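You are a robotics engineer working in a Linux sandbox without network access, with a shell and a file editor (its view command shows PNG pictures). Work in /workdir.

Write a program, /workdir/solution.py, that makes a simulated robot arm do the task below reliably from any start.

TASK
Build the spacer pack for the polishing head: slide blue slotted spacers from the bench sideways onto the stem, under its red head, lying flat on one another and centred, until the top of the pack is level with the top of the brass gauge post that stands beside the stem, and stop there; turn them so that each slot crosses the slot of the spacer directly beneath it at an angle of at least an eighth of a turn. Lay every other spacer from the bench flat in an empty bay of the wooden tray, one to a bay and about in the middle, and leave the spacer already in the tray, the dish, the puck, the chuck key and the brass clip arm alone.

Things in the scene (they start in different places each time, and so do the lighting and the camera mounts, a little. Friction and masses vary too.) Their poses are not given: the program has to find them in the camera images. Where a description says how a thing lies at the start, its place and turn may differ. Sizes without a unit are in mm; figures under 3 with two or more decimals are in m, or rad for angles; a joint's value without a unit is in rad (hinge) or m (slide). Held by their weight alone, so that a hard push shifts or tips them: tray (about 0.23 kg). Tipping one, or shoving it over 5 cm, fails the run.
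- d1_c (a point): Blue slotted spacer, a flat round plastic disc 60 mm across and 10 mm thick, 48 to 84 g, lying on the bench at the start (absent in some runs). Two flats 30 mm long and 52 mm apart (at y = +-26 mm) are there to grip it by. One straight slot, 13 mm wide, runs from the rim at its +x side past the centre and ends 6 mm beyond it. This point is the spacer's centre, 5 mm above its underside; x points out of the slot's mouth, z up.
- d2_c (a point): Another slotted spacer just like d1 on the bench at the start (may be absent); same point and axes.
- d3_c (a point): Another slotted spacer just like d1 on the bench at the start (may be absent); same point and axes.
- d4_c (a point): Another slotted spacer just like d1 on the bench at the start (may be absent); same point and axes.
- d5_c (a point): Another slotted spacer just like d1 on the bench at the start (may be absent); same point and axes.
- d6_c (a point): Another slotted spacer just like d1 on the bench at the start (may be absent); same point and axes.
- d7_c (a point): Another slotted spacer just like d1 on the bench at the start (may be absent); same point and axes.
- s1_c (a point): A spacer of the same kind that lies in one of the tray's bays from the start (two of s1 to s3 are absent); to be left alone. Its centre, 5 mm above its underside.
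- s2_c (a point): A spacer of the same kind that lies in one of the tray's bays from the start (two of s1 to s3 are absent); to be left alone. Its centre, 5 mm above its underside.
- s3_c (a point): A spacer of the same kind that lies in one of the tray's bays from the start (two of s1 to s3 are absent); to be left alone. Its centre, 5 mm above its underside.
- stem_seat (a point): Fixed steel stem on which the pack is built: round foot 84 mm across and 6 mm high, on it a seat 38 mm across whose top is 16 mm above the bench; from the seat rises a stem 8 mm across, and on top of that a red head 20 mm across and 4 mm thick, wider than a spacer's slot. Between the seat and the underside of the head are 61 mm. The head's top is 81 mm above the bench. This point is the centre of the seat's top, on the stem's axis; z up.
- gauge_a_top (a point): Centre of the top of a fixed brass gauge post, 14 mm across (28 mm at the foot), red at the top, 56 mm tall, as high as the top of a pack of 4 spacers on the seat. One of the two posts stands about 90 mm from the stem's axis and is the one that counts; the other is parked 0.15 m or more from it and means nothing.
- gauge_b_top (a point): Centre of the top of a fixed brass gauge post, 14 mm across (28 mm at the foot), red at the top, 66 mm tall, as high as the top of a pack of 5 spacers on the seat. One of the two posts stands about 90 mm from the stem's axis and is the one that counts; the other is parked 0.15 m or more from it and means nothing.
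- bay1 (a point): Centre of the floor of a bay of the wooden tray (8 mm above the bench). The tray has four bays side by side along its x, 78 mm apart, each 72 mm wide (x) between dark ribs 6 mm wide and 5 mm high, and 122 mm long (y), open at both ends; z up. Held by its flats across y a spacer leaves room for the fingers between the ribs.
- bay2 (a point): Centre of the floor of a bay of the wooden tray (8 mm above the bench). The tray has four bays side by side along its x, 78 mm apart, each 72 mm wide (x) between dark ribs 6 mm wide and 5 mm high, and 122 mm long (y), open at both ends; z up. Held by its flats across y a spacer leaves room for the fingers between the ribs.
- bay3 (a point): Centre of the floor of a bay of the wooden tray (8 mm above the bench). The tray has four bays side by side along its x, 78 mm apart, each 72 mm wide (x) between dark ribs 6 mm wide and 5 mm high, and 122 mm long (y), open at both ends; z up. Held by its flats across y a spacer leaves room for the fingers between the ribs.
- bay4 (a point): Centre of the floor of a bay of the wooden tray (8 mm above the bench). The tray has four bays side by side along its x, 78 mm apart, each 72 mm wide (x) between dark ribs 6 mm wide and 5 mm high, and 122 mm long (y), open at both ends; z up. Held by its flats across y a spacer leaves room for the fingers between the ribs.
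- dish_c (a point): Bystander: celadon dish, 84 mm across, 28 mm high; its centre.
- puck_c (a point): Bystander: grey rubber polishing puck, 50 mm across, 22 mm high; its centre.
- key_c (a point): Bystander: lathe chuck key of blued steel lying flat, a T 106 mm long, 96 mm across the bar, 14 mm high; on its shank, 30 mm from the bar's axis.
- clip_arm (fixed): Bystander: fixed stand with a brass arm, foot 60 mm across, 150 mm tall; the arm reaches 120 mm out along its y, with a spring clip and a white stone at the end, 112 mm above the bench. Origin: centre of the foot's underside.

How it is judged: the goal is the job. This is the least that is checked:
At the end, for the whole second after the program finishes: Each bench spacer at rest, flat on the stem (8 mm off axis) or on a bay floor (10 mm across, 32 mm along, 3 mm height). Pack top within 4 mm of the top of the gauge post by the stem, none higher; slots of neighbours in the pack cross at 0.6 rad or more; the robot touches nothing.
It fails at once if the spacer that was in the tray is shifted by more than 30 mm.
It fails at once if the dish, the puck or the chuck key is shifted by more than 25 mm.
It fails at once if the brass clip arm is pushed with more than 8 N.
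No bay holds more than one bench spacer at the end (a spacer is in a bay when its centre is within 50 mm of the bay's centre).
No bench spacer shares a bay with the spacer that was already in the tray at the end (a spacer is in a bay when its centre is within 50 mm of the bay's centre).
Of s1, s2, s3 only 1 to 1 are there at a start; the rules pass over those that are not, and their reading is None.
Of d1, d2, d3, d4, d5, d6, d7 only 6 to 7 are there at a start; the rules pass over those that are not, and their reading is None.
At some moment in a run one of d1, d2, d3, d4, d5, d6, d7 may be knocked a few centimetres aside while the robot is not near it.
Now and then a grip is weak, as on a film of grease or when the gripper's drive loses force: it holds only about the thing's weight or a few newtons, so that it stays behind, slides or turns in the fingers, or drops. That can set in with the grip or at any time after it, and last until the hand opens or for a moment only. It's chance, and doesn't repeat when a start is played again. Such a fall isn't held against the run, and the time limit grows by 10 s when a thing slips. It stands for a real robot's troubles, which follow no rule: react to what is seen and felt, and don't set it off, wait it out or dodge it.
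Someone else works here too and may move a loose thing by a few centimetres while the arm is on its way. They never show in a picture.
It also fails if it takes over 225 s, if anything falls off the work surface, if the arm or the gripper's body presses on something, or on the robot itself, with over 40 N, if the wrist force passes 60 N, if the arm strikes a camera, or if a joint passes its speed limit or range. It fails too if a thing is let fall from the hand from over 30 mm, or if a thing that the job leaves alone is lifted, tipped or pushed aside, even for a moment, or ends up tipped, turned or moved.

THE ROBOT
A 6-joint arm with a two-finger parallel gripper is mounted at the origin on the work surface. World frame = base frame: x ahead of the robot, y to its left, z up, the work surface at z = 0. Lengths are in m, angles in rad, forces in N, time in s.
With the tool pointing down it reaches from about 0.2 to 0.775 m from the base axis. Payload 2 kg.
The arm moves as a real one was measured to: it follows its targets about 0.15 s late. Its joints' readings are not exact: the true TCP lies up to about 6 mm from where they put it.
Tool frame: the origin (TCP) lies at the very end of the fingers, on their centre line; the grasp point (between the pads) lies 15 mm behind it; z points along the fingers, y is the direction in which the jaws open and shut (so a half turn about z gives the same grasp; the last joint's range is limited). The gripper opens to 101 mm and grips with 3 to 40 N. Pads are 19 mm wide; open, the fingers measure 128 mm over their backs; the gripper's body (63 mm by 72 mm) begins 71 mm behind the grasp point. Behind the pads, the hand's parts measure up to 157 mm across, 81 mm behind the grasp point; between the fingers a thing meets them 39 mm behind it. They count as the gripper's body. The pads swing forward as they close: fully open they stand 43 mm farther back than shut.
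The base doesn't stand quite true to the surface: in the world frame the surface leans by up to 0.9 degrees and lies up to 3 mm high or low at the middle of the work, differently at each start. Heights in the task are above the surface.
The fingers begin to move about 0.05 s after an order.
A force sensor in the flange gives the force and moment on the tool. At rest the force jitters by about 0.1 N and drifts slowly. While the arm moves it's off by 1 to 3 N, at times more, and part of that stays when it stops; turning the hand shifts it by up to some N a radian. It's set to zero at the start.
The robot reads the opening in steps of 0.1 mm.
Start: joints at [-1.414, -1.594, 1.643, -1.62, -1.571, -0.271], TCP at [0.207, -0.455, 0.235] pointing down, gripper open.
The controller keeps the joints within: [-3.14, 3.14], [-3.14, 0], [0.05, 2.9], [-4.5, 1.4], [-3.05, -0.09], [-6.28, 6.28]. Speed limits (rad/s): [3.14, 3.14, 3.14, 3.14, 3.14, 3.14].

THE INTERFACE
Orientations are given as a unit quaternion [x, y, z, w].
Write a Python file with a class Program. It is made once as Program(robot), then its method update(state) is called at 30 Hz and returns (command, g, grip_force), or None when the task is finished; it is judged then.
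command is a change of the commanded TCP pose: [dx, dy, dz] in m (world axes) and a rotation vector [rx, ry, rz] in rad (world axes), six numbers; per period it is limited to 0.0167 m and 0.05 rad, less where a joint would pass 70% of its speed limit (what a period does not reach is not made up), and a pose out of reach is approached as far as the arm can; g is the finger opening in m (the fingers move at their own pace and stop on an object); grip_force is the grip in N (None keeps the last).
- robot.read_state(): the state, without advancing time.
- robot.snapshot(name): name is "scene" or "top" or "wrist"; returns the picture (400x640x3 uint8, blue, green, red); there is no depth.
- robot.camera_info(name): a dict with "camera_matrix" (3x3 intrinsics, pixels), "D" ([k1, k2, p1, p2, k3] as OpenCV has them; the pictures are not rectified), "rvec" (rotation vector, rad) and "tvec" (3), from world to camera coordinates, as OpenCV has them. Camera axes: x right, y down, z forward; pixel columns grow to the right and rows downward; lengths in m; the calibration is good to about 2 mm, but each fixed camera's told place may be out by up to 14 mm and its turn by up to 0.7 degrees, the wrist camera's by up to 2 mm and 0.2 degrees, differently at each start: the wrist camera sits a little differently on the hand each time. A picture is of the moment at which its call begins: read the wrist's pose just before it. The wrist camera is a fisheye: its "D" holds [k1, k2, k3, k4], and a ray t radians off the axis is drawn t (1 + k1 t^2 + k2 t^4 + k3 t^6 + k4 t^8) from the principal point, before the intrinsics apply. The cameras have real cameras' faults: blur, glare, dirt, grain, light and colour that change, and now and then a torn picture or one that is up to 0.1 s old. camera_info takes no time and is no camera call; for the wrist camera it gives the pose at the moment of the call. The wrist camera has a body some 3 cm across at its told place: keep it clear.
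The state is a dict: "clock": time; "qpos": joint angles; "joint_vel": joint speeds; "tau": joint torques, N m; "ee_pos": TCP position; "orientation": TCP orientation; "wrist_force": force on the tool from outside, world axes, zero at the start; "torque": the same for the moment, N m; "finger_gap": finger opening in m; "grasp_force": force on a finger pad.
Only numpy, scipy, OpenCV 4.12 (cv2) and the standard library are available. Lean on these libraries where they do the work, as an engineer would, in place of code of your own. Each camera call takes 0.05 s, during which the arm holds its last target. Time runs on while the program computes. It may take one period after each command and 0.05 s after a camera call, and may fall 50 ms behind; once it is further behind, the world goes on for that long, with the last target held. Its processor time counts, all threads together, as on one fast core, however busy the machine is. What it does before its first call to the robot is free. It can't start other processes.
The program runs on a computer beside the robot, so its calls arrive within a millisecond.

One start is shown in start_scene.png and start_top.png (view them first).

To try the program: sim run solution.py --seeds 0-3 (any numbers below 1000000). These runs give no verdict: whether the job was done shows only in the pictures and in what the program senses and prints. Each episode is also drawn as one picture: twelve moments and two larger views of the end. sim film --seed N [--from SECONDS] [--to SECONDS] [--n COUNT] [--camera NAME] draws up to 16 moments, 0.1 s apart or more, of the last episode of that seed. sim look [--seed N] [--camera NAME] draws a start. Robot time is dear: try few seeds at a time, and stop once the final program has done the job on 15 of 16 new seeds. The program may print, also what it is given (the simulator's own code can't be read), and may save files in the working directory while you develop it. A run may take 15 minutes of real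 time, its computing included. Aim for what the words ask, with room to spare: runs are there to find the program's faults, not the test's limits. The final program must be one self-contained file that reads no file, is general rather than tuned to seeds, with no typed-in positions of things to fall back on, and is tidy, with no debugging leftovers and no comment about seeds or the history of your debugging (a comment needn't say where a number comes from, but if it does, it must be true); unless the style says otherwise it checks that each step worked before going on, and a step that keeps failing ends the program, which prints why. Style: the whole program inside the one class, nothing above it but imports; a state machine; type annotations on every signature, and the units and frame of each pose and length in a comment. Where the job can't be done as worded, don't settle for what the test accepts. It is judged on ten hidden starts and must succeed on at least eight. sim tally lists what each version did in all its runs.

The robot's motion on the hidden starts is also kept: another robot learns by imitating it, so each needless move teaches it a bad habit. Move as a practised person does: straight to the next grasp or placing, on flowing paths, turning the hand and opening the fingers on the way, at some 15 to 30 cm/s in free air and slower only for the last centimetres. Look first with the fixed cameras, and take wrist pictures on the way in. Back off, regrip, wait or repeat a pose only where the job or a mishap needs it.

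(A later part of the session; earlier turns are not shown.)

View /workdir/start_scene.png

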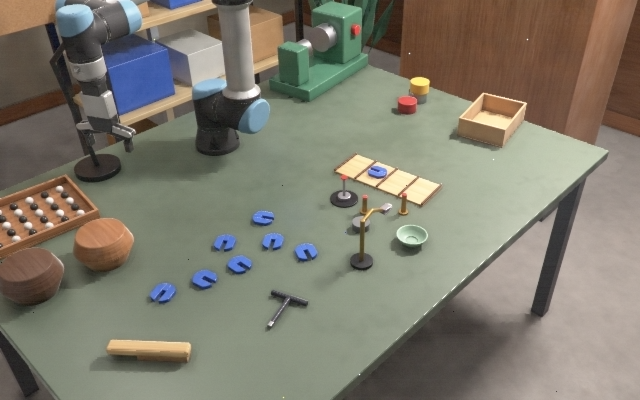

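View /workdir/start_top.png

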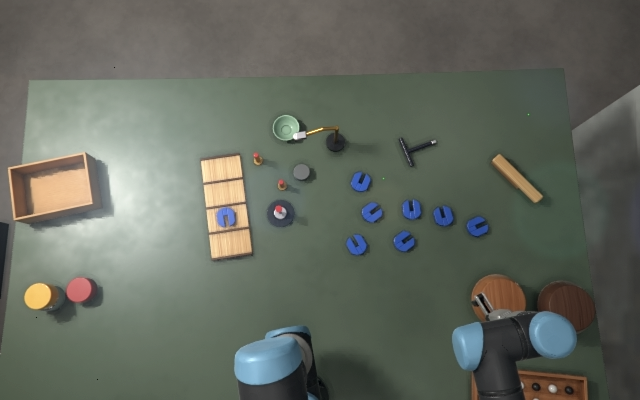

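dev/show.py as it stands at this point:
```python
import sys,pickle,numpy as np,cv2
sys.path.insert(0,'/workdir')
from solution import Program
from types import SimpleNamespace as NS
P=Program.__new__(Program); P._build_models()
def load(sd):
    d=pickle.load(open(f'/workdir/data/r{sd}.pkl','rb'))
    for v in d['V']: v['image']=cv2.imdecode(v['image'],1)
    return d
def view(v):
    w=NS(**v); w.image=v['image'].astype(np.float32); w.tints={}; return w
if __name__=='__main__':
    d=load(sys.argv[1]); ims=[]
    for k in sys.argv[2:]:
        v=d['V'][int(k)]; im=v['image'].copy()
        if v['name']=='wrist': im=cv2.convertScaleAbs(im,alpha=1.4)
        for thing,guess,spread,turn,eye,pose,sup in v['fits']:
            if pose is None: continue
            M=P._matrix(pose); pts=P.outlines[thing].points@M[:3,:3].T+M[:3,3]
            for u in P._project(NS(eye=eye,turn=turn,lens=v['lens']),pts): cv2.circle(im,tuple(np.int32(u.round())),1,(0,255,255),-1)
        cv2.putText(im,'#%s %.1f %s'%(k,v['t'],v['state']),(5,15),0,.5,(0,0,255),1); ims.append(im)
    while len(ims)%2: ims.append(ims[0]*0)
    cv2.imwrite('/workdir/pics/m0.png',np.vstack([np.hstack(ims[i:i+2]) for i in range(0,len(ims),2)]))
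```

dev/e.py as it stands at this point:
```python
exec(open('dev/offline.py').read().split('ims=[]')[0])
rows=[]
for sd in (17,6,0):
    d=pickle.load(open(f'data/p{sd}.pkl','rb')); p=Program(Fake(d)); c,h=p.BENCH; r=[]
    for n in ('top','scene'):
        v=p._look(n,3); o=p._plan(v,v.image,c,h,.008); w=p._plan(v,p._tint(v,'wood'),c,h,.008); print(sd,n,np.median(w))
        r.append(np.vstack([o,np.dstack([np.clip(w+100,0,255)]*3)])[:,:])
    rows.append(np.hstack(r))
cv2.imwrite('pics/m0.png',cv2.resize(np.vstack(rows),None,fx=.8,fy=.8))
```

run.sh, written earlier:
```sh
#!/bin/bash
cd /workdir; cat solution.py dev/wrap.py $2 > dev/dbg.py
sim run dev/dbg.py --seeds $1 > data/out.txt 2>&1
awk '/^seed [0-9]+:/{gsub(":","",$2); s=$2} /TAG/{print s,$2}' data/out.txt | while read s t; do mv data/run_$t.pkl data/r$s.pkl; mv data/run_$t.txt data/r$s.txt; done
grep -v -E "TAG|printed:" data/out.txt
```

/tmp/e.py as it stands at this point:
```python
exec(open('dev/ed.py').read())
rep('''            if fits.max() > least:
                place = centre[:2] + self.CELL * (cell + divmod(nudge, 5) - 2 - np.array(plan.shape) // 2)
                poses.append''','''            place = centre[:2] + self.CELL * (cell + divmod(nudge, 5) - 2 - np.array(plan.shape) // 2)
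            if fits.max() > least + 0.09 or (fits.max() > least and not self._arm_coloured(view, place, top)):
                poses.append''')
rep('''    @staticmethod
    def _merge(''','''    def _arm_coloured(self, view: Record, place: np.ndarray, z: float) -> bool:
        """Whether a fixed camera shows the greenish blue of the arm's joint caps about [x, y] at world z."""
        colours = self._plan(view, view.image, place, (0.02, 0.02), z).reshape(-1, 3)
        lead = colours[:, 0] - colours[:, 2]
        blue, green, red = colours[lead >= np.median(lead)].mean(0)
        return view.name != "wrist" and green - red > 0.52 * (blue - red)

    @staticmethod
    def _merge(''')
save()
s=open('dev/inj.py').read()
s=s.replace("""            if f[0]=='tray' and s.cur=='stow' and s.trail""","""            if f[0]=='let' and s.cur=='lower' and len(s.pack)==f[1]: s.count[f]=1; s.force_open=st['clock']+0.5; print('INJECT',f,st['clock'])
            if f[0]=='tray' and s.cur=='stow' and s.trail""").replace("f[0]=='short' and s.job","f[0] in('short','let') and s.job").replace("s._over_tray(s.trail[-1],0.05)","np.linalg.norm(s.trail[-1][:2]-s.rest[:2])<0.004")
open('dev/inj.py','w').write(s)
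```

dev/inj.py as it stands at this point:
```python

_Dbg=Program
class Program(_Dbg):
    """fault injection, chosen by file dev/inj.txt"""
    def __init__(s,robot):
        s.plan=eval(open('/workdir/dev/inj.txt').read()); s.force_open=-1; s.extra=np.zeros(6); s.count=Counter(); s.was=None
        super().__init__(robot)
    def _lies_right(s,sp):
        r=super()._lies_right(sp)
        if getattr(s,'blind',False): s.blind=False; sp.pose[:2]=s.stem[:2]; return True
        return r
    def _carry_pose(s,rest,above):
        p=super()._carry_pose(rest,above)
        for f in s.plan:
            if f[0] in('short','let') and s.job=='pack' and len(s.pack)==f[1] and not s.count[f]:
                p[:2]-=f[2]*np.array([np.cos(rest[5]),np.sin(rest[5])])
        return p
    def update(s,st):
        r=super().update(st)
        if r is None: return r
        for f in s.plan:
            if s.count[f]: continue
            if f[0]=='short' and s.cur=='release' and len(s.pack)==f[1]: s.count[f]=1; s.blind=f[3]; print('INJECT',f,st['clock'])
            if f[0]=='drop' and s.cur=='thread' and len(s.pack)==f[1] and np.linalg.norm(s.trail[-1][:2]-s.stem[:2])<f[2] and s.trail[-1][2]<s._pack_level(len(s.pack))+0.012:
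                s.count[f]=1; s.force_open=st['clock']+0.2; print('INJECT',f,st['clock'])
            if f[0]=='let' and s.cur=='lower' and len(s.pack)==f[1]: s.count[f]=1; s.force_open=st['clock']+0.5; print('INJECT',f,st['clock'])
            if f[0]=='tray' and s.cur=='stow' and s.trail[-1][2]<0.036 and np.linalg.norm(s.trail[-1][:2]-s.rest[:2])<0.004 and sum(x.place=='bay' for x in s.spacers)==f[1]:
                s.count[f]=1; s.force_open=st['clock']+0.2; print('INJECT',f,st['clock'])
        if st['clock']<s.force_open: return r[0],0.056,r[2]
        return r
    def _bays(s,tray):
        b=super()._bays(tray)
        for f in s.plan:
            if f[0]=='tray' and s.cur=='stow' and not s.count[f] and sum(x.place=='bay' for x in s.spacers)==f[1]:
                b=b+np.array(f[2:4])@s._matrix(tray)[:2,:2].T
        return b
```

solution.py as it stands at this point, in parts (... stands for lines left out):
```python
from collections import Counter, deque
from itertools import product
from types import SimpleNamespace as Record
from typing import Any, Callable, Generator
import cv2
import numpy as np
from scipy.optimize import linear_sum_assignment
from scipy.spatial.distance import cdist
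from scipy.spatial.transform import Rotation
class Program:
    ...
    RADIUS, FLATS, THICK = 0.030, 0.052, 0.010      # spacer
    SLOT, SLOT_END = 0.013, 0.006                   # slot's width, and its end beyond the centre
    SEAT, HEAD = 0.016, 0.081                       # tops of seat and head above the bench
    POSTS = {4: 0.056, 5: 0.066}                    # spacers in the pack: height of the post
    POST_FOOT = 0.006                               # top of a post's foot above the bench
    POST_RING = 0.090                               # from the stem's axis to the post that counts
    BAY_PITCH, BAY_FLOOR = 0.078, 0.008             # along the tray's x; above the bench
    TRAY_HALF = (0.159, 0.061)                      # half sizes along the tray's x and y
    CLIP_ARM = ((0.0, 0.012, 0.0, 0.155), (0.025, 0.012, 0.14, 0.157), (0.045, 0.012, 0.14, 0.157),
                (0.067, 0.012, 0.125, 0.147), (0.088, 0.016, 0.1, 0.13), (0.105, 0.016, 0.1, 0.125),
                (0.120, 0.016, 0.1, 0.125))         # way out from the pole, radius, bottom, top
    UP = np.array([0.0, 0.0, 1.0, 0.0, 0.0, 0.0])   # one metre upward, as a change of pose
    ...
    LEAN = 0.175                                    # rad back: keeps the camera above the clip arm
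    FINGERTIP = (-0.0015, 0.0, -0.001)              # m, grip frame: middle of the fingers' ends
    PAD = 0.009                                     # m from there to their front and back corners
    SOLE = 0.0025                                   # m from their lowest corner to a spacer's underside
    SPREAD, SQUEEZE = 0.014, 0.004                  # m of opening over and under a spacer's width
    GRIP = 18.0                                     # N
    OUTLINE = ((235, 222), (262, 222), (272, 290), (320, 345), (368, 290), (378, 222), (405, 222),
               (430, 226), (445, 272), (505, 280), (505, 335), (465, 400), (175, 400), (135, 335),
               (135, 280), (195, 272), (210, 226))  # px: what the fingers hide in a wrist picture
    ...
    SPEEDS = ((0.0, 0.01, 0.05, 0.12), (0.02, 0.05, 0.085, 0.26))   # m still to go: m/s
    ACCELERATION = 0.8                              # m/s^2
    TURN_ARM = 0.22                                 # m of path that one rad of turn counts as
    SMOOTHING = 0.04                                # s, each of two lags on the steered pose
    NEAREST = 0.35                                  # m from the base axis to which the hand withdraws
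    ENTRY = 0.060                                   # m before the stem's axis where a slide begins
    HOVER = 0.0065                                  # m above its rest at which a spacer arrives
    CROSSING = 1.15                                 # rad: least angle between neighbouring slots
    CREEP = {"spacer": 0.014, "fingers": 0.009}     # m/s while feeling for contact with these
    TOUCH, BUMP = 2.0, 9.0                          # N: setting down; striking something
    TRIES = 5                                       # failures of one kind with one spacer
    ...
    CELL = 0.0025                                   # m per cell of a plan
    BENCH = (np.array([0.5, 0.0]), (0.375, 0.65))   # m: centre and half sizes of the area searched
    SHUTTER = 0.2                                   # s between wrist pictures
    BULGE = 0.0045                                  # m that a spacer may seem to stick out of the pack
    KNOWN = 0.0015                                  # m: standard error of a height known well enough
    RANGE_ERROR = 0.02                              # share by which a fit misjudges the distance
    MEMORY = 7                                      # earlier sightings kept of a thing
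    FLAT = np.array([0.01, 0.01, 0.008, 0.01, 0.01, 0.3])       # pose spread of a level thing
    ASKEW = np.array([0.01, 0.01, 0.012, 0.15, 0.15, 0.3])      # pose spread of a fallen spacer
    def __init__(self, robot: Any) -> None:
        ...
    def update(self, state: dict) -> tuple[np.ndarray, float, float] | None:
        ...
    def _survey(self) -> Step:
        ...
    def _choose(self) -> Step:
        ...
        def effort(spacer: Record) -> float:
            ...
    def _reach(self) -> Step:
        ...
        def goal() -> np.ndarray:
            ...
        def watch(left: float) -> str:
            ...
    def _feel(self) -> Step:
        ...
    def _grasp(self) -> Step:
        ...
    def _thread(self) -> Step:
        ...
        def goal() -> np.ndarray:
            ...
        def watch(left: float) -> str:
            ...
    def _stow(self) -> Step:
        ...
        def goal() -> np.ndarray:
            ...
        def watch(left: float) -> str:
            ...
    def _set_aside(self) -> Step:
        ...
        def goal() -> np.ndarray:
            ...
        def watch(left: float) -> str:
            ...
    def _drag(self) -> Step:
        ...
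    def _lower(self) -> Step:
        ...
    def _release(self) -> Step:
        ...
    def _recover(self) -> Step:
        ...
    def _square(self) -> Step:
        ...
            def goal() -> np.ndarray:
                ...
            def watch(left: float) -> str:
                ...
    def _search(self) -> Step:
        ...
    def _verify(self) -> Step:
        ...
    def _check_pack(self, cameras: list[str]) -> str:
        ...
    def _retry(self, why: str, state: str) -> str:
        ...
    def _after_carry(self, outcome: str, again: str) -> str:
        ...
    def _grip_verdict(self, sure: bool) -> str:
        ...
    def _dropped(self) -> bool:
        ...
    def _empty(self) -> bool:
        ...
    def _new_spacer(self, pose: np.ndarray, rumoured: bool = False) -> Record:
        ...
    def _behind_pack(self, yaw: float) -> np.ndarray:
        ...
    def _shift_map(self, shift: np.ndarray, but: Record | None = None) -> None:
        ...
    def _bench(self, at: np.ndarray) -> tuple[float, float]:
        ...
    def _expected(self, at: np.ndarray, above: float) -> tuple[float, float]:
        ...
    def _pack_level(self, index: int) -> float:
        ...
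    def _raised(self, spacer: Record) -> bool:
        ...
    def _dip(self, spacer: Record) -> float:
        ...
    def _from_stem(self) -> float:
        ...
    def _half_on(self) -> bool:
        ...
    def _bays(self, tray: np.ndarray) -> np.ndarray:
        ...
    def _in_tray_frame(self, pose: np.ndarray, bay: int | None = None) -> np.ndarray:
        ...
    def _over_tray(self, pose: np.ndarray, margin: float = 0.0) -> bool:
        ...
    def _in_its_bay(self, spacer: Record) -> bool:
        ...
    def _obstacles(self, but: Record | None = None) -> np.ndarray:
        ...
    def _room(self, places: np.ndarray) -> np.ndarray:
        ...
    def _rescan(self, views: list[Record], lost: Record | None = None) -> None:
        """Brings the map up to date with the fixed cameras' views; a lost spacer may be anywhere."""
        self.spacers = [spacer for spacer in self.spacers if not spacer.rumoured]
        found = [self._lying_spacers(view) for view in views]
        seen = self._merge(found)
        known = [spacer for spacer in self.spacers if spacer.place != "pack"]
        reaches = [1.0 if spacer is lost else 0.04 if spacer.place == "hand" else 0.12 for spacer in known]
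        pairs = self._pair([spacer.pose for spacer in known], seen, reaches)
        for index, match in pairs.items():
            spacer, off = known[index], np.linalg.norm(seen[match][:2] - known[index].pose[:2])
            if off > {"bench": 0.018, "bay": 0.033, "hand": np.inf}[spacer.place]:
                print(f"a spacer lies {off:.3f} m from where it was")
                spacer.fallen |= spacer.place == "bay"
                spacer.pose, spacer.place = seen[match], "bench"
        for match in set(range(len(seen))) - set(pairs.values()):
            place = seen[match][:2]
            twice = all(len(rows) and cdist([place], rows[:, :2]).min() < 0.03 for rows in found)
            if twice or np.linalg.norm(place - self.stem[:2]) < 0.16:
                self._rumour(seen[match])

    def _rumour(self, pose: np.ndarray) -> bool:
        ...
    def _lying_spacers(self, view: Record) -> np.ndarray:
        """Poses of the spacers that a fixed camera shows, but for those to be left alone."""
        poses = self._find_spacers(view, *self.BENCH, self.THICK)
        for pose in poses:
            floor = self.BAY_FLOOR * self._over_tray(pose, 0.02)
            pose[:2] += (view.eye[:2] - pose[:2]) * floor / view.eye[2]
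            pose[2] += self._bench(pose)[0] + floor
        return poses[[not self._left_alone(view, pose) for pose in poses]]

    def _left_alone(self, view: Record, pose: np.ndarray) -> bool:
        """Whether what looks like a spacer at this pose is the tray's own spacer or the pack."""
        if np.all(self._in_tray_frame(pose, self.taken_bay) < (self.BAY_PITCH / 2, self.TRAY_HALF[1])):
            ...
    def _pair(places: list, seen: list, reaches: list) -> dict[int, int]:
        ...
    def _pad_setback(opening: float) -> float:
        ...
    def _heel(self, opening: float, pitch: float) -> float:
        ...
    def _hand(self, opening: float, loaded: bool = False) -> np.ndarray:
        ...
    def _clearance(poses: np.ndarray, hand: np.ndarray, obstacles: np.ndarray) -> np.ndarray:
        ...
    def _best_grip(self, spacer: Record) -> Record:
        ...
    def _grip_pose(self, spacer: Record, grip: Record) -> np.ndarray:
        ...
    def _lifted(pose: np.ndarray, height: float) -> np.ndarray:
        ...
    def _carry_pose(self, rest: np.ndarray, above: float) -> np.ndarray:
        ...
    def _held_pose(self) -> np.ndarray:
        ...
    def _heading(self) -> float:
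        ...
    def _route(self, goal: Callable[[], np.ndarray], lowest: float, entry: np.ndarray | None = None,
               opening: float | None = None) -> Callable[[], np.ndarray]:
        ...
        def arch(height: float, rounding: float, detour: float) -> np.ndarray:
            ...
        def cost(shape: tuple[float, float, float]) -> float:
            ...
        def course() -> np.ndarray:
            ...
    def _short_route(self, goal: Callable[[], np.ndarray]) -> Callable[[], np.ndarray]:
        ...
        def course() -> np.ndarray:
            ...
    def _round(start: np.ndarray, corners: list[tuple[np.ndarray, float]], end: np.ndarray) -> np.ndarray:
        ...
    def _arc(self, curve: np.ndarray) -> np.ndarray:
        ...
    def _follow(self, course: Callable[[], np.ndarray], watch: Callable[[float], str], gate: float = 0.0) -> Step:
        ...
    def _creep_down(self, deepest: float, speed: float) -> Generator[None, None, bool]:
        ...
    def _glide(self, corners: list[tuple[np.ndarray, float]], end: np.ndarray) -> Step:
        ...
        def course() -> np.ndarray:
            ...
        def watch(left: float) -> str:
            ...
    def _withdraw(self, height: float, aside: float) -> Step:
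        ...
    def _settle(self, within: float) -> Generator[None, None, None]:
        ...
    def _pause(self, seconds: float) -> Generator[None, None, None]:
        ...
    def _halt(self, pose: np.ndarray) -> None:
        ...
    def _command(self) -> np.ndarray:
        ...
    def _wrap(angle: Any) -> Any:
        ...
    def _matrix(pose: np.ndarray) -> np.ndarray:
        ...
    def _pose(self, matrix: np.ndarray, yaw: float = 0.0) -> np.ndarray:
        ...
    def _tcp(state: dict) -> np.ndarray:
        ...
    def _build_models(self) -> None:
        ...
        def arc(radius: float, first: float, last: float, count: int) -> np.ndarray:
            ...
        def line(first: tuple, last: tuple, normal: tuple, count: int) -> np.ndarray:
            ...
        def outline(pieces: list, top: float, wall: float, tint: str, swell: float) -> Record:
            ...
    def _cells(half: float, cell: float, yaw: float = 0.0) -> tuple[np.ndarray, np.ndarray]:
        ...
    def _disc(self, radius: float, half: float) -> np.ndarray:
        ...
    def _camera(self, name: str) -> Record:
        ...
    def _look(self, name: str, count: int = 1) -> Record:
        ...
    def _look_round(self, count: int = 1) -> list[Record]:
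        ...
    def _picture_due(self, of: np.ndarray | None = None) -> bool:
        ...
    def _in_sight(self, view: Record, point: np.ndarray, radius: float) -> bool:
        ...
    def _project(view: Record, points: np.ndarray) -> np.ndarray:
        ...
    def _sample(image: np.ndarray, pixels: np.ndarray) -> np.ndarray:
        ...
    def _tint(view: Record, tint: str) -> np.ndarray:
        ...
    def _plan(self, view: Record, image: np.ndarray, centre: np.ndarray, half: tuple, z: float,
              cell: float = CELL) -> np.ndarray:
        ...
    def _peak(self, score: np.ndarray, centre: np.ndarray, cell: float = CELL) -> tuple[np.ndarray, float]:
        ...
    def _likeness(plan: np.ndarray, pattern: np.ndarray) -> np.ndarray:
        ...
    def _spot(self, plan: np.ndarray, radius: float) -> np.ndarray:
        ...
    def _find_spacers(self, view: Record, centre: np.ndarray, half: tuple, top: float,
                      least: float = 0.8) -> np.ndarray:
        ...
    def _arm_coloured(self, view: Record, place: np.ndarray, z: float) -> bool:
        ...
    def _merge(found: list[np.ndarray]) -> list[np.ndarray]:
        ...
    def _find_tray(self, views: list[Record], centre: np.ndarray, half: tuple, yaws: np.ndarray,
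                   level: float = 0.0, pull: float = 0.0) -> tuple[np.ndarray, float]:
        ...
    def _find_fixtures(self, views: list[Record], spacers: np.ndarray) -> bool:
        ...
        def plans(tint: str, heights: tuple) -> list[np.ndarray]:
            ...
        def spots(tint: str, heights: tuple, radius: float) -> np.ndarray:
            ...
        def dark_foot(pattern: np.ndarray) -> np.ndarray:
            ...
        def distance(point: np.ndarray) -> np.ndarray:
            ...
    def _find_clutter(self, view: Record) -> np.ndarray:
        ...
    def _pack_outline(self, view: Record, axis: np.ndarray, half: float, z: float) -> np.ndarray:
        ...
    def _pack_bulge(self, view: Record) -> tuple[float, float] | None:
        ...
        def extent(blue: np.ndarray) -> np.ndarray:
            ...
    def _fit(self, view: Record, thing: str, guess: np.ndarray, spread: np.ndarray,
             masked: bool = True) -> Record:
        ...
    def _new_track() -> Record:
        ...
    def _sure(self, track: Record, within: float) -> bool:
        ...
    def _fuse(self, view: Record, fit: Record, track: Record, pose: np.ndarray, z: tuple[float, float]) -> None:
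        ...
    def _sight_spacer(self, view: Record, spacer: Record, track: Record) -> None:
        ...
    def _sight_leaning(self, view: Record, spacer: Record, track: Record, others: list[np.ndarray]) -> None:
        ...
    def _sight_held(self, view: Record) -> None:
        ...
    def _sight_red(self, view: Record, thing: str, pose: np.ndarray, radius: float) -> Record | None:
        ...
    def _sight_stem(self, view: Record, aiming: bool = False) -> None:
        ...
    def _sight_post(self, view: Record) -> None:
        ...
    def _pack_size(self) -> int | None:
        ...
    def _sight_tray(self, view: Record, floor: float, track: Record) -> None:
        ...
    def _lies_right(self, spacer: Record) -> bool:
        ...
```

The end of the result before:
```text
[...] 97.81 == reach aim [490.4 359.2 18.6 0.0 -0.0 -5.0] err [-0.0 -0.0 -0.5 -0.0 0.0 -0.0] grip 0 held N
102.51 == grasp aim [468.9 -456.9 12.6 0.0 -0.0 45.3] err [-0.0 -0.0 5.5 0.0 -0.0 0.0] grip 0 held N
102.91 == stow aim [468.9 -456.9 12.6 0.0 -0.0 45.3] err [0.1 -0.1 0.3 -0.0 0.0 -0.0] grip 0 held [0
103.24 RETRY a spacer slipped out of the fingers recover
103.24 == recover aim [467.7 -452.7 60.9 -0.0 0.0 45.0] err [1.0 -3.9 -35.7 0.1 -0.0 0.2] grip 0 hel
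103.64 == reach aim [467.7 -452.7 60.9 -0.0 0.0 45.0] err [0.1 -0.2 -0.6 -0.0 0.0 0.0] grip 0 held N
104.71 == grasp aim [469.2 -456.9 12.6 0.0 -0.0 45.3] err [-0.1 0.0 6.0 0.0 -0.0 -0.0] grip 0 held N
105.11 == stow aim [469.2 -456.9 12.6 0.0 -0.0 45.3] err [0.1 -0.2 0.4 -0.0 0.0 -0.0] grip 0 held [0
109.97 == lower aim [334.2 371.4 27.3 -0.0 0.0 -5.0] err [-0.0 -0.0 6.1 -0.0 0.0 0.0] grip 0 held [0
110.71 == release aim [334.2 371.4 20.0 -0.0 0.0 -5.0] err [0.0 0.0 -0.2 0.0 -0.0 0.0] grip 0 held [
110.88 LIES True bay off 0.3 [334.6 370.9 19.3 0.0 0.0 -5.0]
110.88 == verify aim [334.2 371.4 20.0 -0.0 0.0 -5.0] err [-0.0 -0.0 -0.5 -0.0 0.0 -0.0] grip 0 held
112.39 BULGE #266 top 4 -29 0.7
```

```bash
cd /workdir && cat > dev/tr.py <<'EOF'
import sys,time; sys.path.insert(0,'/workdir/dev')
from show import *
np.set_printoptions(precision=0,suppress=True,linewidth=200)
for sd in [0,2,3,4,5,110,113,137]:
    d=load(sd); T=d['tray']; P.tray=T
    if sd==2: continue
    print('seed',sd)
    vs=[v for v in d['V'] if v['name']!='wrist' and v['state'] in('release','verify')][-10:]
    for v in vs:
        w=view(v); t0=time.process_time(); pose,m=P._find_tray([w],T,(0.21,0.21),T[5:],T[2]-0.008,2.0); dt=time.process_time()-t0
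        ps=P._find_spacers(w,*P.BENCH,T[2]+0.01); ps=[p for p in ps if P._over_tray(p)]
        R=P._matrix(T)[:2,:2]; out=[]
        for p in ps:
            o=(p[:2]-P._bays(pose))@R; k=np.abs(o[:,0]).argmin(); out.append('%d:%s'%(k,o[k]*1e3))
        print('  %.1f %-5s %.2f %.0fms'%(v['t'],v['name'],m,dt*1e3),(pose[:2]-T[:2])@R*1e3,out)
EOF
python3 dev/tr.py
```

```text
seed 0
  38.6 top   1.71 16ms [ 1. -5.] ['2:[-1. -0.]']
  38.6 scene 1.45 49ms [-4.  4.] ['2:[ 3. -0.]']
  46.9 top   0.68 47ms [ 0. -6.] []
  46.9 scene 0.97 47ms [-4.  4.] []
  56.4 top   0.89 34ms [ 2. -7.] ['2:[-2.  1.]', '3:[3. 4.]']
  56.4 scene 0.75 47ms [-5.  2.] ['1:[3. 8.]', '2:[4. 2.]', '3:[ 9. -0.]']
  57.9 top   1.07 34ms [ 2. -7.] ['2:[-1.  2.]', '3:[4. 4.]']
  57.9 scene 0.93 33ms [-5.  5.] ['1:[1. 2.]', '2:[ 4. -1.]', '3:[ 9. -4.]']
  57.9 top   1.07 46ms [ 2. -8.] ['2:[-1.  2.]', '3:[3. 4.]']
  57.9 scene 0.93 35ms [-5.  6.] ['1:[1. 2.]', '2:[ 7. -4.]', '3:[ 9. -4.]']
seed 3
  60.9 scene 1.39 15ms [ -6. -11.] []
  67.2 top   1.14 29ms [-3. -8.] ['1:[-3. 22.]']
  67.2 scene 1.40 33ms [ -6. -11.] ['1:[-2. 14.]']
  76.4 top   0.71 62ms [-2. -8.] ['0:[-1.  7.]']
  76.4 scene 1.10 31ms [ -5. -13.] ['0:[ 3. -2.]', '1:[-2. 16.]']
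  78.0 top   0.59 48ms [-2.  0.] []
  78.0 top   0.59 47ms [-2. -0.] []
  78.0 scene 1.17 48ms [ -6. -11.] ['0:[ 4. -3.]', '1:[-1. 15.]', '2:[-0.  4.]']
  78.0 top   0.58 37ms [-2. -1.] []
  78.0 scene 1.15 47ms [ -6. -11.] ['0:[ 4. -3.]', '1:[-1. 15.]', '2:[2. 4.]']
seed 4
  85.8 scene 0.90 17ms [  1. -10.] []
  97.7 top   0.73 54ms [ 1. -9.] ['3:[5. 2.]']
  97.7 scene 0.90 48ms [ 1. -9.] ['3:[7. 7.]']
  110.7 top   1.31 48ms [ 2. -8.] ['1:[ 1. 14.]', '2:[2. 1.]', '3:[4. 0.]']
  110.7 scene 0.76 47ms [ 1. -7.] ['1:[-1. 18.]', '2:[2. 5.]', '3:[10.  3.]']
  112.4 top   1.34 61ms [ 2. -7.] ['1:[ 0. 13.]', '2:[1. 0.]', '3:[ 4. -0.]']
  112.4 top   1.34 45ms [ 2. -7.] ['1:[ 0. 13.]', '2:[1. 0.]', '3:[ 4. -0.]']
  112.4 scene 0.72 46ms [ 1. -7.] ['0:[-5.  6.]', '1:[-1. 18.]', '2:[2. 5.]', '3:[7. 5.]']
  112.4 top   1.34 33ms [ 2. -7.] ['1:[ 1. 13.]', '2:[2. 0.]', '3:[ 4. -0.]']
  112.4 scene 0.72 45ms [ 1. -8.] ['0:[-5.  7.]', '1:[-1. 19.]', '2:[2. 6.]', '3:[7. 6.]']
seed 5
  33.5 scene 1.77 16ms [-5. -4.] ['1:[ 1. -7.]']
  39.9 top   0.78 35ms [ 3. -9.] []
  39.9 scene 1.32 50ms [-5. -6.] ['1:[ 1. -5.]']
  48.9 top   1.53 48ms [ 2. -7.] ['1:[ 1. -4.]', '3:[-2. -0.]']
  48.9 scene 1.19 63ms [-5. -4.] ['1:[ 0. -7.]', '3:[ 1. -0.]']
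  50.5 top   1.72 34ms [ 2. -7.] ['0:[-1.  1.]', '1:[ 1. -5.]', '3:[-1. -1.]']
  50.5 top   1.72 49ms [ 2. -7.] ['0:[-1.  1.]', '1:[ 1. -5.]', '3:[-1. -1.]']
  50.5 scene 1.25 35ms [-5. -4.] ['0:[-1. -1.]', '1:[ 0. -7.]', '3:[ 1. -0.]']
  50.5 top   1.72 63ms [ 2. -7.] ['0:[-1.  1.]', '1:[ 1. -5.]', '3:[-1. -1.]']
  50.5 scene 1.25 48ms [-5. -4.] ['0:[-1. -1.]', '1:[ 1. -7.]', '3:[ 1. -0.]']
seed 110
  34.2 scene 0.56 17ms [ -4. -23.] ['0:[ 4. 12.]']
  42.4 top   1.58 41ms [-8. -5.] ['0:[1. 7.]']
  42.4 scene 0.54 47ms [ -4. -23.] ['0:[ 4. 12.]']
  51.0 top   0.67 62ms [-10.  -4.] ['0:[2. 7.]']
  51.0 scene 0.46 63ms [ -4. -21.] ['0:[ 4. 11.]']
  52.6 top   0.64 48ms [-9.  6.] []
  52.6 top   0.60 47ms [-9.  5.] []
  52.6 scene 0.47 33ms [ -4. -21.] ['0:[ 4. 11.]', '3:[-2. 11.]']
  52.6 top   0.58 47ms [-9.  6.] []
  52.6 scene 0.47 46ms [ -4. -21.] ['0:[ 4. 11.]', '3:[-2. 11.]']
seed 113
  39.5 scene 1.72 19ms [-1. -8.] ['1:[ 1. -9.]']
  48.2 top   0.96 48ms [-3. -4.] ['1:[ 1. -6.]']
  48.2 scene 1.49 49ms [ -1. -10.] ['1:[ 1. -8.]']
  56.5 top   0.33 47ms [-0. -4.] ['1:[-1. -6.]', '3:[1. 6.]']
  56.5 scene 1.00 34ms [ -0. -11.] ['0:[-1.  0.]', '1:[ 1. -7.]', '3:[3. 5.]']
  58.2 top   0.84 35ms [-2. -1.] ['1:[ 1. -9.]', '3:[1. 1.]']
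  58.2 top   0.84 60ms [-2. -2.] ['1:[ 1. -9.]', '3:[1. 1.]']
  58.2 scene 1.16 47ms [ -1. -10.] ['0:[-0. -2.]', '1:[ 1. -8.]', '3:[1. 4.]']
  58.2 top   0.84 47ms [-2. -2.] ['1:[ 1. -8.]', '3:[1. 1.]']
  58.2 scene 1.16 47ms [ -1. -10.] ['0:[-0. -2.]', '1:[ 1. -8.]', '3:[1. 4.]']
seed 137
  38.1 scene 1.79 12ms [-3. -4.] ['0:[-0. -6.]']
  44.7 top   0.65 34ms [-4. -6.] []
  44.7 scene 1.21 33ms [-2. -3.] ['0:[-1. -9.]']
  55.3 top   0.97 47ms [-2. -5.] ['3:[-0.  1.]']
  55.3 scene 0.97 46ms [-2. -4.] ['3:[0. 0.]']
  56.9 top   1.25 45ms [-2. -3.] ['1:[-1. -4.]', '3:[ 0. -1.]']
  56.9 top   1.26 34ms [-2. -3.] ['1:[-1. -3.]', '3:[ 0. -1.]']
  56.9 scene 1.13 34ms [-3. -4.] ['0:[-0. -6.]', '1:[-1. -2.]', '3:[1. 0.]']
  56.9 top   1.24 47ms [-2. -3.] ['1:[-1. -1.]', '3:[ 0. -1.]']
  56.9 scene 1.13 34ms [-3. -4.] ['0:[-0. -6.]', '1:[-1. -2.]', '3:[1. 0.]']
```

```bash
cd /workdir && cat > /tmp/e.py <<'EOF'
exec(open('dev/ed.py').read())
rep('''            if off > {"bench": 0.018, "bay": 0.033, "hand": np.inf}[spacer.place]:
''','''            astray = spacer.place == "bay" and np.any(self._in_tray_frame(seen[match], spacer.bay) > (0.014, 0.022))
            if astray or (spacer.place == "bench" and off > 0.018):
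''')
rep('''            pose[2] += self._bench(pose)[0] + floor
''','''            pose[2] += self._bench(pose)[0] + floor
        if any(spacer.place == "bay" for spacer in self.spacers):   # there, measure from the tray as it shows
            tray, match = self._find_tray([view], self.tray, (0.2, 0.2), self.tray[5:], self._bench(self.tray)[0], 2.0)
            if match > 0.45:
                poses[[self._over_tray(pose, 0.04) for pose in poses], :2] += self.tray[:2] - tray[:2]
''')
save()
s=open('dev/inj.py').read()
s=s.replace("s.blind=False; sp.pose[:2]=s.stem[:2]; return True","s.blind=False; sp.pose[:2]=s.stem[:2] if s.job=='pack' else s._bays(s.tray)[sp.bay]; return True")
s=s.replace("""            if f[0]=='let' and""","""            if f[0]=='knock' and s.cur=='release' and s.job=='bay' and sum(x.place=='bay' for x in s.spacers)==f[1]: s.count[f]=1; s.blind=True; print('INJECT',f,st['clock'])
            if f[0]=='let' and""").replace("if f[0]=='tray' and s.cur=='stow' and not","if f[0] in('tray','knock') and s.cur=='stow' and not")
open('dev/inj.py','w').write(s)
EOF
python3 /tmp/e.py
echo "[('short',1,0.034,True),('short',4,0.034,True),('knock',0,0.0,0.034)]" > dev/inj.txt; dev/run.sh 0 dev/inj.py; grep -E "==|RETRY|LIES|BULGE" data/r0.txt | grep -v choose | cut -c1-100
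```

```text
seed 0: ran (108.77 s, 0.74 s of it while the program computed)
  peaks (forces smoothed over 0.04 s; joint_speed as a share of its limit): {'wrist_N': 16.37, 'joint_speed': 0.46}; upsets: ['d2 knocked at 50.0 s']
    INJECT ('short', 1, 0.034, True) 15.4167
    one more spacer seems to lie on the bench
    18.5 s: the pack has been disturbed
    20.9 s: the spacer has moved
    23.7 s: reaching for a spacer: not seen clearly
    one more spacer seems to lie on the bench
    28.6 s: the pack has been disturbed
    the top spacer has come off the pack
    34.2 s: a spacer leans
    37.0 s: a spacer slipped out of the fingers
    INJECT ('short', 4, 0.034, True) 62.8333
    INJECT ('knock', 0, 0.0, 0.034) 71.4
    one more spacer seems to lie on the bench
    the top spacer has come off the pack
    83.5 s: carrying a spacer: not seen clearly
    86.0 s: carrying a spacer: not seen clearly
    a spacer lies 0.031 m from where it was
    done: 5 on the stem, 2 in the tray
    post [66.3 66.7 64.7 64.7 65.4 56.3 66.5 64.  66.5 66.1 63.7 63.7 64.4 66.6 63.9] 5
    soundings [1. 0. 0. 0. 0. 0. 0. 0. 0.] res [ 0.  -0.   0.2 -0.   0.1 -0.1 -0.1 -0.   0. ] pack yaw [ -8. -74.  -8.  60.  -9.] off [0.9 1.3 1.3 2.  1.6]
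seed 0 drawn, picture: /workdir/pics/film_49_0.png
1 run
0.03 == reach aim [208.1 -456.4 244.0 -0.0 10.0 -65.5] err [0.0 -0.0 0.0 0.0 -0.0 -0.0] grip None he
3.80 == feel aim [440.2 -213.4 11.2 0.0 -0.0 -8.5] err [-0.1 -0.0 5.9 0.0 0.0 0.2] grip 0 held None 
5.13 == grasp aim [440.2 -213.4 8.6 0.0 -0.0 -8.5] err [0.0 -0.0 -7.6 -0.0 -0.0 -0.0] grip 0 held No
5.60 == thread aim [440.2 -213.4 8.6 0.0 -0.0 -8.5] err [0.2 -0.1 0.1 -0.0 -0.0 0.0] grip 0 held [-0
8.25 == lower aim [450.5 -43.3 35.0 -0.0 -0.0 -8.3] err [-6.4 0.9 -0.1 0.0 0.0 0.0] grip 0 held [-0.
9.08 == release aim [450.5 -43.3 26.3 -0.0 -0.0 -8.3] err [-0.0 0.0 -0.2 0.0 0.0 -0.0] grip 0 held [
9.25 LIES True pack off 1.3 [451.1 -44.9 25.6 0.0 0.0 -8.3]
9.25 == reach aim [450.5 -43.3 26.3 -0.0 -0.0 -8.3] err [-0.0 0.0 -0.5 0.0 0.0 -0.0] grip 0 held Non
11.52 == grasp aim [567.1 -123.2 9.1 0.0 -0.0 -45.4] err [0.0 -0.0 5.5 -0.0 0.0 -0.1] grip 0 held No
11.52 BULGE #35 top 1 None
11.93 == thread aim [567.1 -123.2 9.1 0.0 -0.0 -45.4] err [0.2 -0.1 0.4 0.0 -0.0 0.0] grip 0 held [-
14.75 == lower aim [441.4 -11.1 42.5 0.0 -0.0 -74.4] err [-1.5 5.4 -0.0 -0.0 0.0 -0.0] grip 0 held [
15.42 == release aim [441.4 -11.1 36.1 0.0 -0.0 -74.4] err [-0.0 0.0 -0.2 -0.0 0.0 -0.0] grip 0 held
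15.58 LIES True pack off 34.0 [440.3 -11.5 35.6 0.0 0.0 -74.4]
15.58 == reach aim [441.4 -11.1 36.1 0.0 -0.0 -74.4] err [-0.0 0.0 -0.5 -0.0 0.0 -0.0] grip 0 held N
18.50 == grasp aim [548.2 -216.0 8.6 0.0 -0.0 -12.2] err [-0.1 -0.2 5.6 -0.0 0.0 0.2] grip 0 held No
18.50 BULGE #56 top 2 -74 36.7
18.50 BULGE #57 top 2 -74 36.2
18.50 == reach aim [548.2 -216.0 8.6 0.0 -0.0 -12.2] err [-0.1 -0.2 5.6 -0.0 0.0 0.2] grip 0 held No
20.92 RETRY the spacer has moved reach
20.92 == reach aim [432.2 17.9 50.2 0.0 0.0 -74.3] err [1.5 -2.5 16.7 0.0 -0.0 0.7] grip 0 held None
23.67 RETRY reaching for a spacer: not seen clearly search
23.67 == search aim [435.7 10.4 18.6 0.0 0.0 -74.5] err [-0.0 -0.0 -0.0 -0.0 -0.0 -0.0] grip 0 held 
25.67 == reach aim [349.9 8.3 180.0 0.0 0.0 -74.5] err [2.3 0.1 0.0 0.0 -0.0 -0.0] grip 0 held None 
28.63 == grasp aim [547.8 -216.0 8.6 0.0 -0.0 -11.9] err [-0.1 -0.1 6.1 0.0 0.0 -0.1] grip 0 held No
28.63 BULGE #84 top 2 -74 37.1
28.63 BULGE #85 top 2 -74 36.3
28.63 == reach aim [547.8 -216.0 8.6 0.0 -0.0 -11.9] err [-0.1 -0.1 6.1 0.0 0.0 -0.1] grip 0 held No
32.22 == feel aim [435.6 9.7 14.7 0.0 -0.0 -74.2] err [0.0 -0.0 1.7 -0.0 -0.0 -0.0] grip 0 held None
33.72 == grasp aim [435.6 9.7 10.7 0.0 -0.0 -74.2] err [0.1 -0.0 -7.6 0.0 -0.0 -0.0] grip 0 held Non
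34.18 RETRY a spacer leans drag
34.18 == drag aim [435.6 9.7 10.7 0.0 -0.0 -74.2] err [0.2 -0.0 0.1 0.0 -0.0 0.0] grip 0 held [-0.1 
35.52 == recover aim [424.0 53.1 11.1 0.0 -0.0 -74.2] err [0.0 0.0 -0.3 0.0 0.0 0.0] grip 0 held [-0
35.92 == reach aim [424.0 53.1 11.1 0.0 -0.0 -74.2] err [-0.0 0.0 -0.0 0.0 0.0 0.0] grip 0 held None
36.35 == grasp aim [423.1 52.8 10.3 0.0 -0.0 -74.1] err [1.0 0.3 0.8 0.0 -0.0 -0.0] grip 0 held None
36.58 == thread aim [423.1 52.8 10.3 0.0 -0.0 -74.1] err [0.5 0.0 0.4 0.0 -0.0 -0.0] grip 0 held [-0
36.95 RETRY a spacer slipped out of the fingers recover
36.95 == recover aim [423.1 52.6 60.7 0.0 -0.0 -74.1] err [-0.2 0.2 -38.3 -0.0 0.0 -0.0] grip 0 held
37.35 == reach aim [423.1 52.6 60.7 0.0 -0.0 -74.1] err [0.1 0.0 -0.7 0.0 -0.0 0.0] grip 0 held None
38.45 == grasp aim [421.0 52.4 10.3 0.0 -0.0 -73.5] err [-0.0 0.0 5.6 -0.0 0.0 -0.0] grip 0 held Non
38.85 == thread aim [421.0 52.4 10.3 0.0 -0.0 -73.5] err [0.2 -0.1 0.3 0.0 -0.0 0.0] grip 0 held [-0
40.97 == lower aim [450.3 -43.4 42.5 0.0 -0.0 -74.4] err [-1.7 6.1 -0.1 -0.0 0.0 -0.0] grip 0 held [
41.63 == release aim [450.3 -43.4 36.1 0.0 -0.0 -74.4] err [-0.0 0.0 -0.2 -0.0 -0.0 -0.0] grip 0 hel
41.80 LIES True pack off 0.0 [449.1 -43.7 35.6 0.0 0.0 -74.4]
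41.80 == reach aim [450.3 -43.4 36.1 0.0 -0.0 -74.4] err [-0.0 0.0 -0.5 -0.0 0.0 -0.0] grip 0 held N
44.43 == grasp aim [547.6 -216.3 8.6 0.0 -0.0 -12.2] err [-0.0 -0.0 5.5 0.0 0.0 0.0] grip 0 held Non
44.43 BULGE #124 top 2 -74 1.0
44.85 == thread aim [547.6 -216.3 8.6 0.0 -0.0 -12.2] err [0.2 -0.1 0.3 -0.0 -0.0 0.0] grip 0 held [
47.73 == lower aim [450.1 -43.3 52.5 -0.0 -0.0 -8.4] err [-5.4 0.8 -0.1 0.0 0.0 -0.0] grip 0 held [0
48.40 == release aim [450.1 -43.3 46.3 -0.0 -0.0 -8.4] err [0.1 -0.0 -0.2 -0.0 -0.0 0.0] grip 0 held
48.57 LIES True pack off 1.3 [451.3 -45.2 45.6 0.0 0.0 -8.4]
48.57 == reach aim [450.1 -43.3 46.3 -0.0 -0.0 -8.4] err [-0.0 0.0 -0.5 0.0 0.0 -0.0] grip 0 held No
51.47 == grasp aim [534.3 -304.0 8.0 0.0 -0.0 44.7] err [-0.1 -0.0 6.3 0.0 -0.0 -0.0] grip 0 held No
51.47 BULGE #146 top 3 -8 2.0
51.88 == thread aim [534.3 -304.0 8.0 0.0 -0.0 44.7] err [0.1 -0.1 0.4 -0.0 -0.0 -0.0] grip 0 held [
54.63 == lower aim [449.9 -42.4 62.5 -0.0 -0.0 60.2] err [-3.0 -5.1 -0.0 0.0 0.0 0.0] grip 0 held [-
55.30 == release aim [449.9 -42.4 56.2 -0.0 -0.0 60.2] err [0.0 -0.0 -0.2 -0.0 -0.0 -0.0] grip 0 hel
55.47 LIES True pack off 0.8 [451.7 -43.2 55.6 0.0 0.0 60.2]
55.47 == reach aim [449.9 -42.4 56.2 -0.0 -0.0 60.2] err [-0.0 -0.0 -0.5 -0.0 -0.0 -0.0] grip 0 held
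58.53 == grasp aim [670.6 -233.3 8.5 0.0 -0.0 -4.5] err [-0.1 -0.1 6.1 0.0 0.0 0.1] grip 0 held None
58.53 BULGE #170 top 4 -74 1.4
58.95 == thread aim [670.6 -233.3 8.5 0.0 -0.0 -4.5] err [0.2 -0.1 0.4 -0.0 -0.0 0.0] grip 0 held [-
62.13 == lower aim [416.9 -38.2 72.5 -0.0 -0.0 -8.3] err [-5.7 0.8 -0.0 0.0 0.0 0.0] grip 0 held [-0
62.83 == release aim [416.9 -38.2 65.8 -0.0 -0.0 -8.3] err [0.1 -0.0 -0.2 -0.0 -0.0 0.0] grip 0 held
63.00 LIES True pack off 33.9 [416.7 -39.6 65.6 0.0 0.0 -8.3]
63.00 == reach aim [416.9 -38.2 65.8 -0.0 -0.0 -8.3] err [-0.0 0.0 -0.5 0.0 0.0 -0.0] grip 0 held No
66.10 == grasp aim [576.4 -393.5 7.6 0.0 -0.0 -45.3] err [-0.0 -0.0 5.9 -0.0 0.0 -0.0] grip 0 held N
66.50 == stow aim [576.4 -393.5 7.6 0.0 -0.0 -45.3] err [0.1 -0.1 0.4 -0.0 -0.0 -0.0] grip 0 held [-
70.73 == lower aim [710.7 241.4 28.1 -0.0 -0.0 -5.1] err [-0.1 0.0 5.8 -0.0 0.0 -0.0] grip 0 held [0
71.40 == release aim [710.7 241.4 21.7 -0.0 -0.0 -5.1] err [-0.0 0.0 -0.2 -0.0 0.0 -0.0] grip 0 held
71.57 LIES True bay off 0.5 [710.9 239.7 20.1 0.0 0.0 -5.1]
71.57 == reach aim [710.7 241.4 21.7 -0.0 -0.0 -5.1] err [-0.0 -0.0 -0.5 -0.0 0.0 -0.0] grip 0 held 
76.45 == feel aim [357.0 -26.4 14.0 0.0 -0.0 175.6] err [0.0 0.0 1.7 -0.0 -0.0 -0.0] grip 0 held Non
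77.92 == grasp aim [357.0 -26.4 12.0 0.0 -0.0 175.6] err [-0.0 0.0 -9.2 -0.0 -0.0 -0.0] grip 0 held 
78.48 == thread aim [357.0 -26.4 12.0 0.0 -0.0 175.6] err [0.2 -0.1 0.1 0.0 0.0 0.0] grip 0 held [0.
83.47 RETRY carrying a spacer: not seen clearly thread
83.47 == thread aim [403.9 -36.2 76.3 0.0 0.0 -8.5] err [-0.1 0.0 -0.1 0.0 0.0 -0.0] grip 0 held [-0
86.03 RETRY carrying a spacer: not seen clearly thread
86.03 == thread aim [403.8 -36.1 75.8 0.0 0.0 -8.5] err [-0.1 0.0 -0.1 0.0 0.0 0.0] grip 0 held [-0.
87.72 == lower aim [451.2 -43.2 75.8 0.0 0.0 -8.5] err [-6.2 0.9 -0.0 0.0 0.0 -0.0] grip 0 held [-0.
88.45 == release aim [451.2 -43.2 68.6 0.0 0.0 -8.5] err [0.1 0.0 -0.2 0.0 -0.0 0.0] grip 0 held [-0
88.62 LIES True pack off 1.6 [451.8 -44.4 65.8 0.0 0.0 -8.5]
88.62 == reach aim [451.2 -43.2 68.6 0.0 0.0 -8.5] err [-0.0 0.0 -0.5 -0.0 0.0 -0.0] grip 0 held Non
91.83 == feel aim [711.0 239.8 21.7 0.0 -0.0 -3.9] err [-0.0 -0.0 1.8 -0.0 0.0 0.0] grip 0 held None
92.97 == grasp aim [711.0 239.8 21.0 0.0 -0.0 -3.9] err [0.0 0.0 -7.6 0.0 -0.0 -0.0] grip 0 held Non
93.43 == stow aim [711.0 239.8 21.0 0.0 -0.0 -3.9] err [0.2 0.0 0.2 0.0 -0.0 0.0] grip 0 held [-0.2 
95.00 == lower aim [707.8 209.8 25.1 0.0 -0.0 -5.1] err [-0.1 -0.0 6.0 -0.0 0.0 -0.0] grip 0 held [1
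95.50 == release aim [707.8 209.8 21.0 0.0 -0.0 -5.1] err [-0.0 -0.0 -0.2 -0.0 -0.0 -0.0] grip 0 hel
95.67 LIES True bay off 0.4 [708.5 208.2 20.6 0.0 0.0 -5.1]
95.67 == reach aim [707.8 209.8 21.0 0.0 -0.0 -5.1] err [-0.0 -0.0 -0.5 -0.0 0.0 -0.0] grip 0 held N
99.80 == grasp aim [469.7 -425.4 7.0 0.0 -0.0 11.5] err [-0.0 0.0 5.3 0.0 0.0 0.1] grip 0 held None 
100.20 == stow aim [469.7 -425.4 7.0 0.0 -0.0 11.5] err [0.1 -0.1 0.3 -0.0 -0.0 0.0] grip 0 held [-0
104.37 == lower aim [550.0 224.7 28.1 -0.0 -0.0 -5.5] err [-0.1 -0.1 5.8 -0.0 0.0 0.0] grip 0 held [
105.10 == release aim [550.0 224.7 21.0 -0.0 -0.0 -5.5] err [0.1 0.0 -0.2 0.0 -0.0 -0.0] grip 0 held
105.27 LIES True bay off 0.7 [550.8 223.3 20.2 0.0 0.0 -5.5]
105.27 == verify aim [550.0 224.7 21.0 -0.0 -0.0 -5.5] err [-0.0 -0.0 -0.6 -0.0 0.0 -0.0] grip 0 hel
106.78 BULGE #281 top 5 -74 2.3
```

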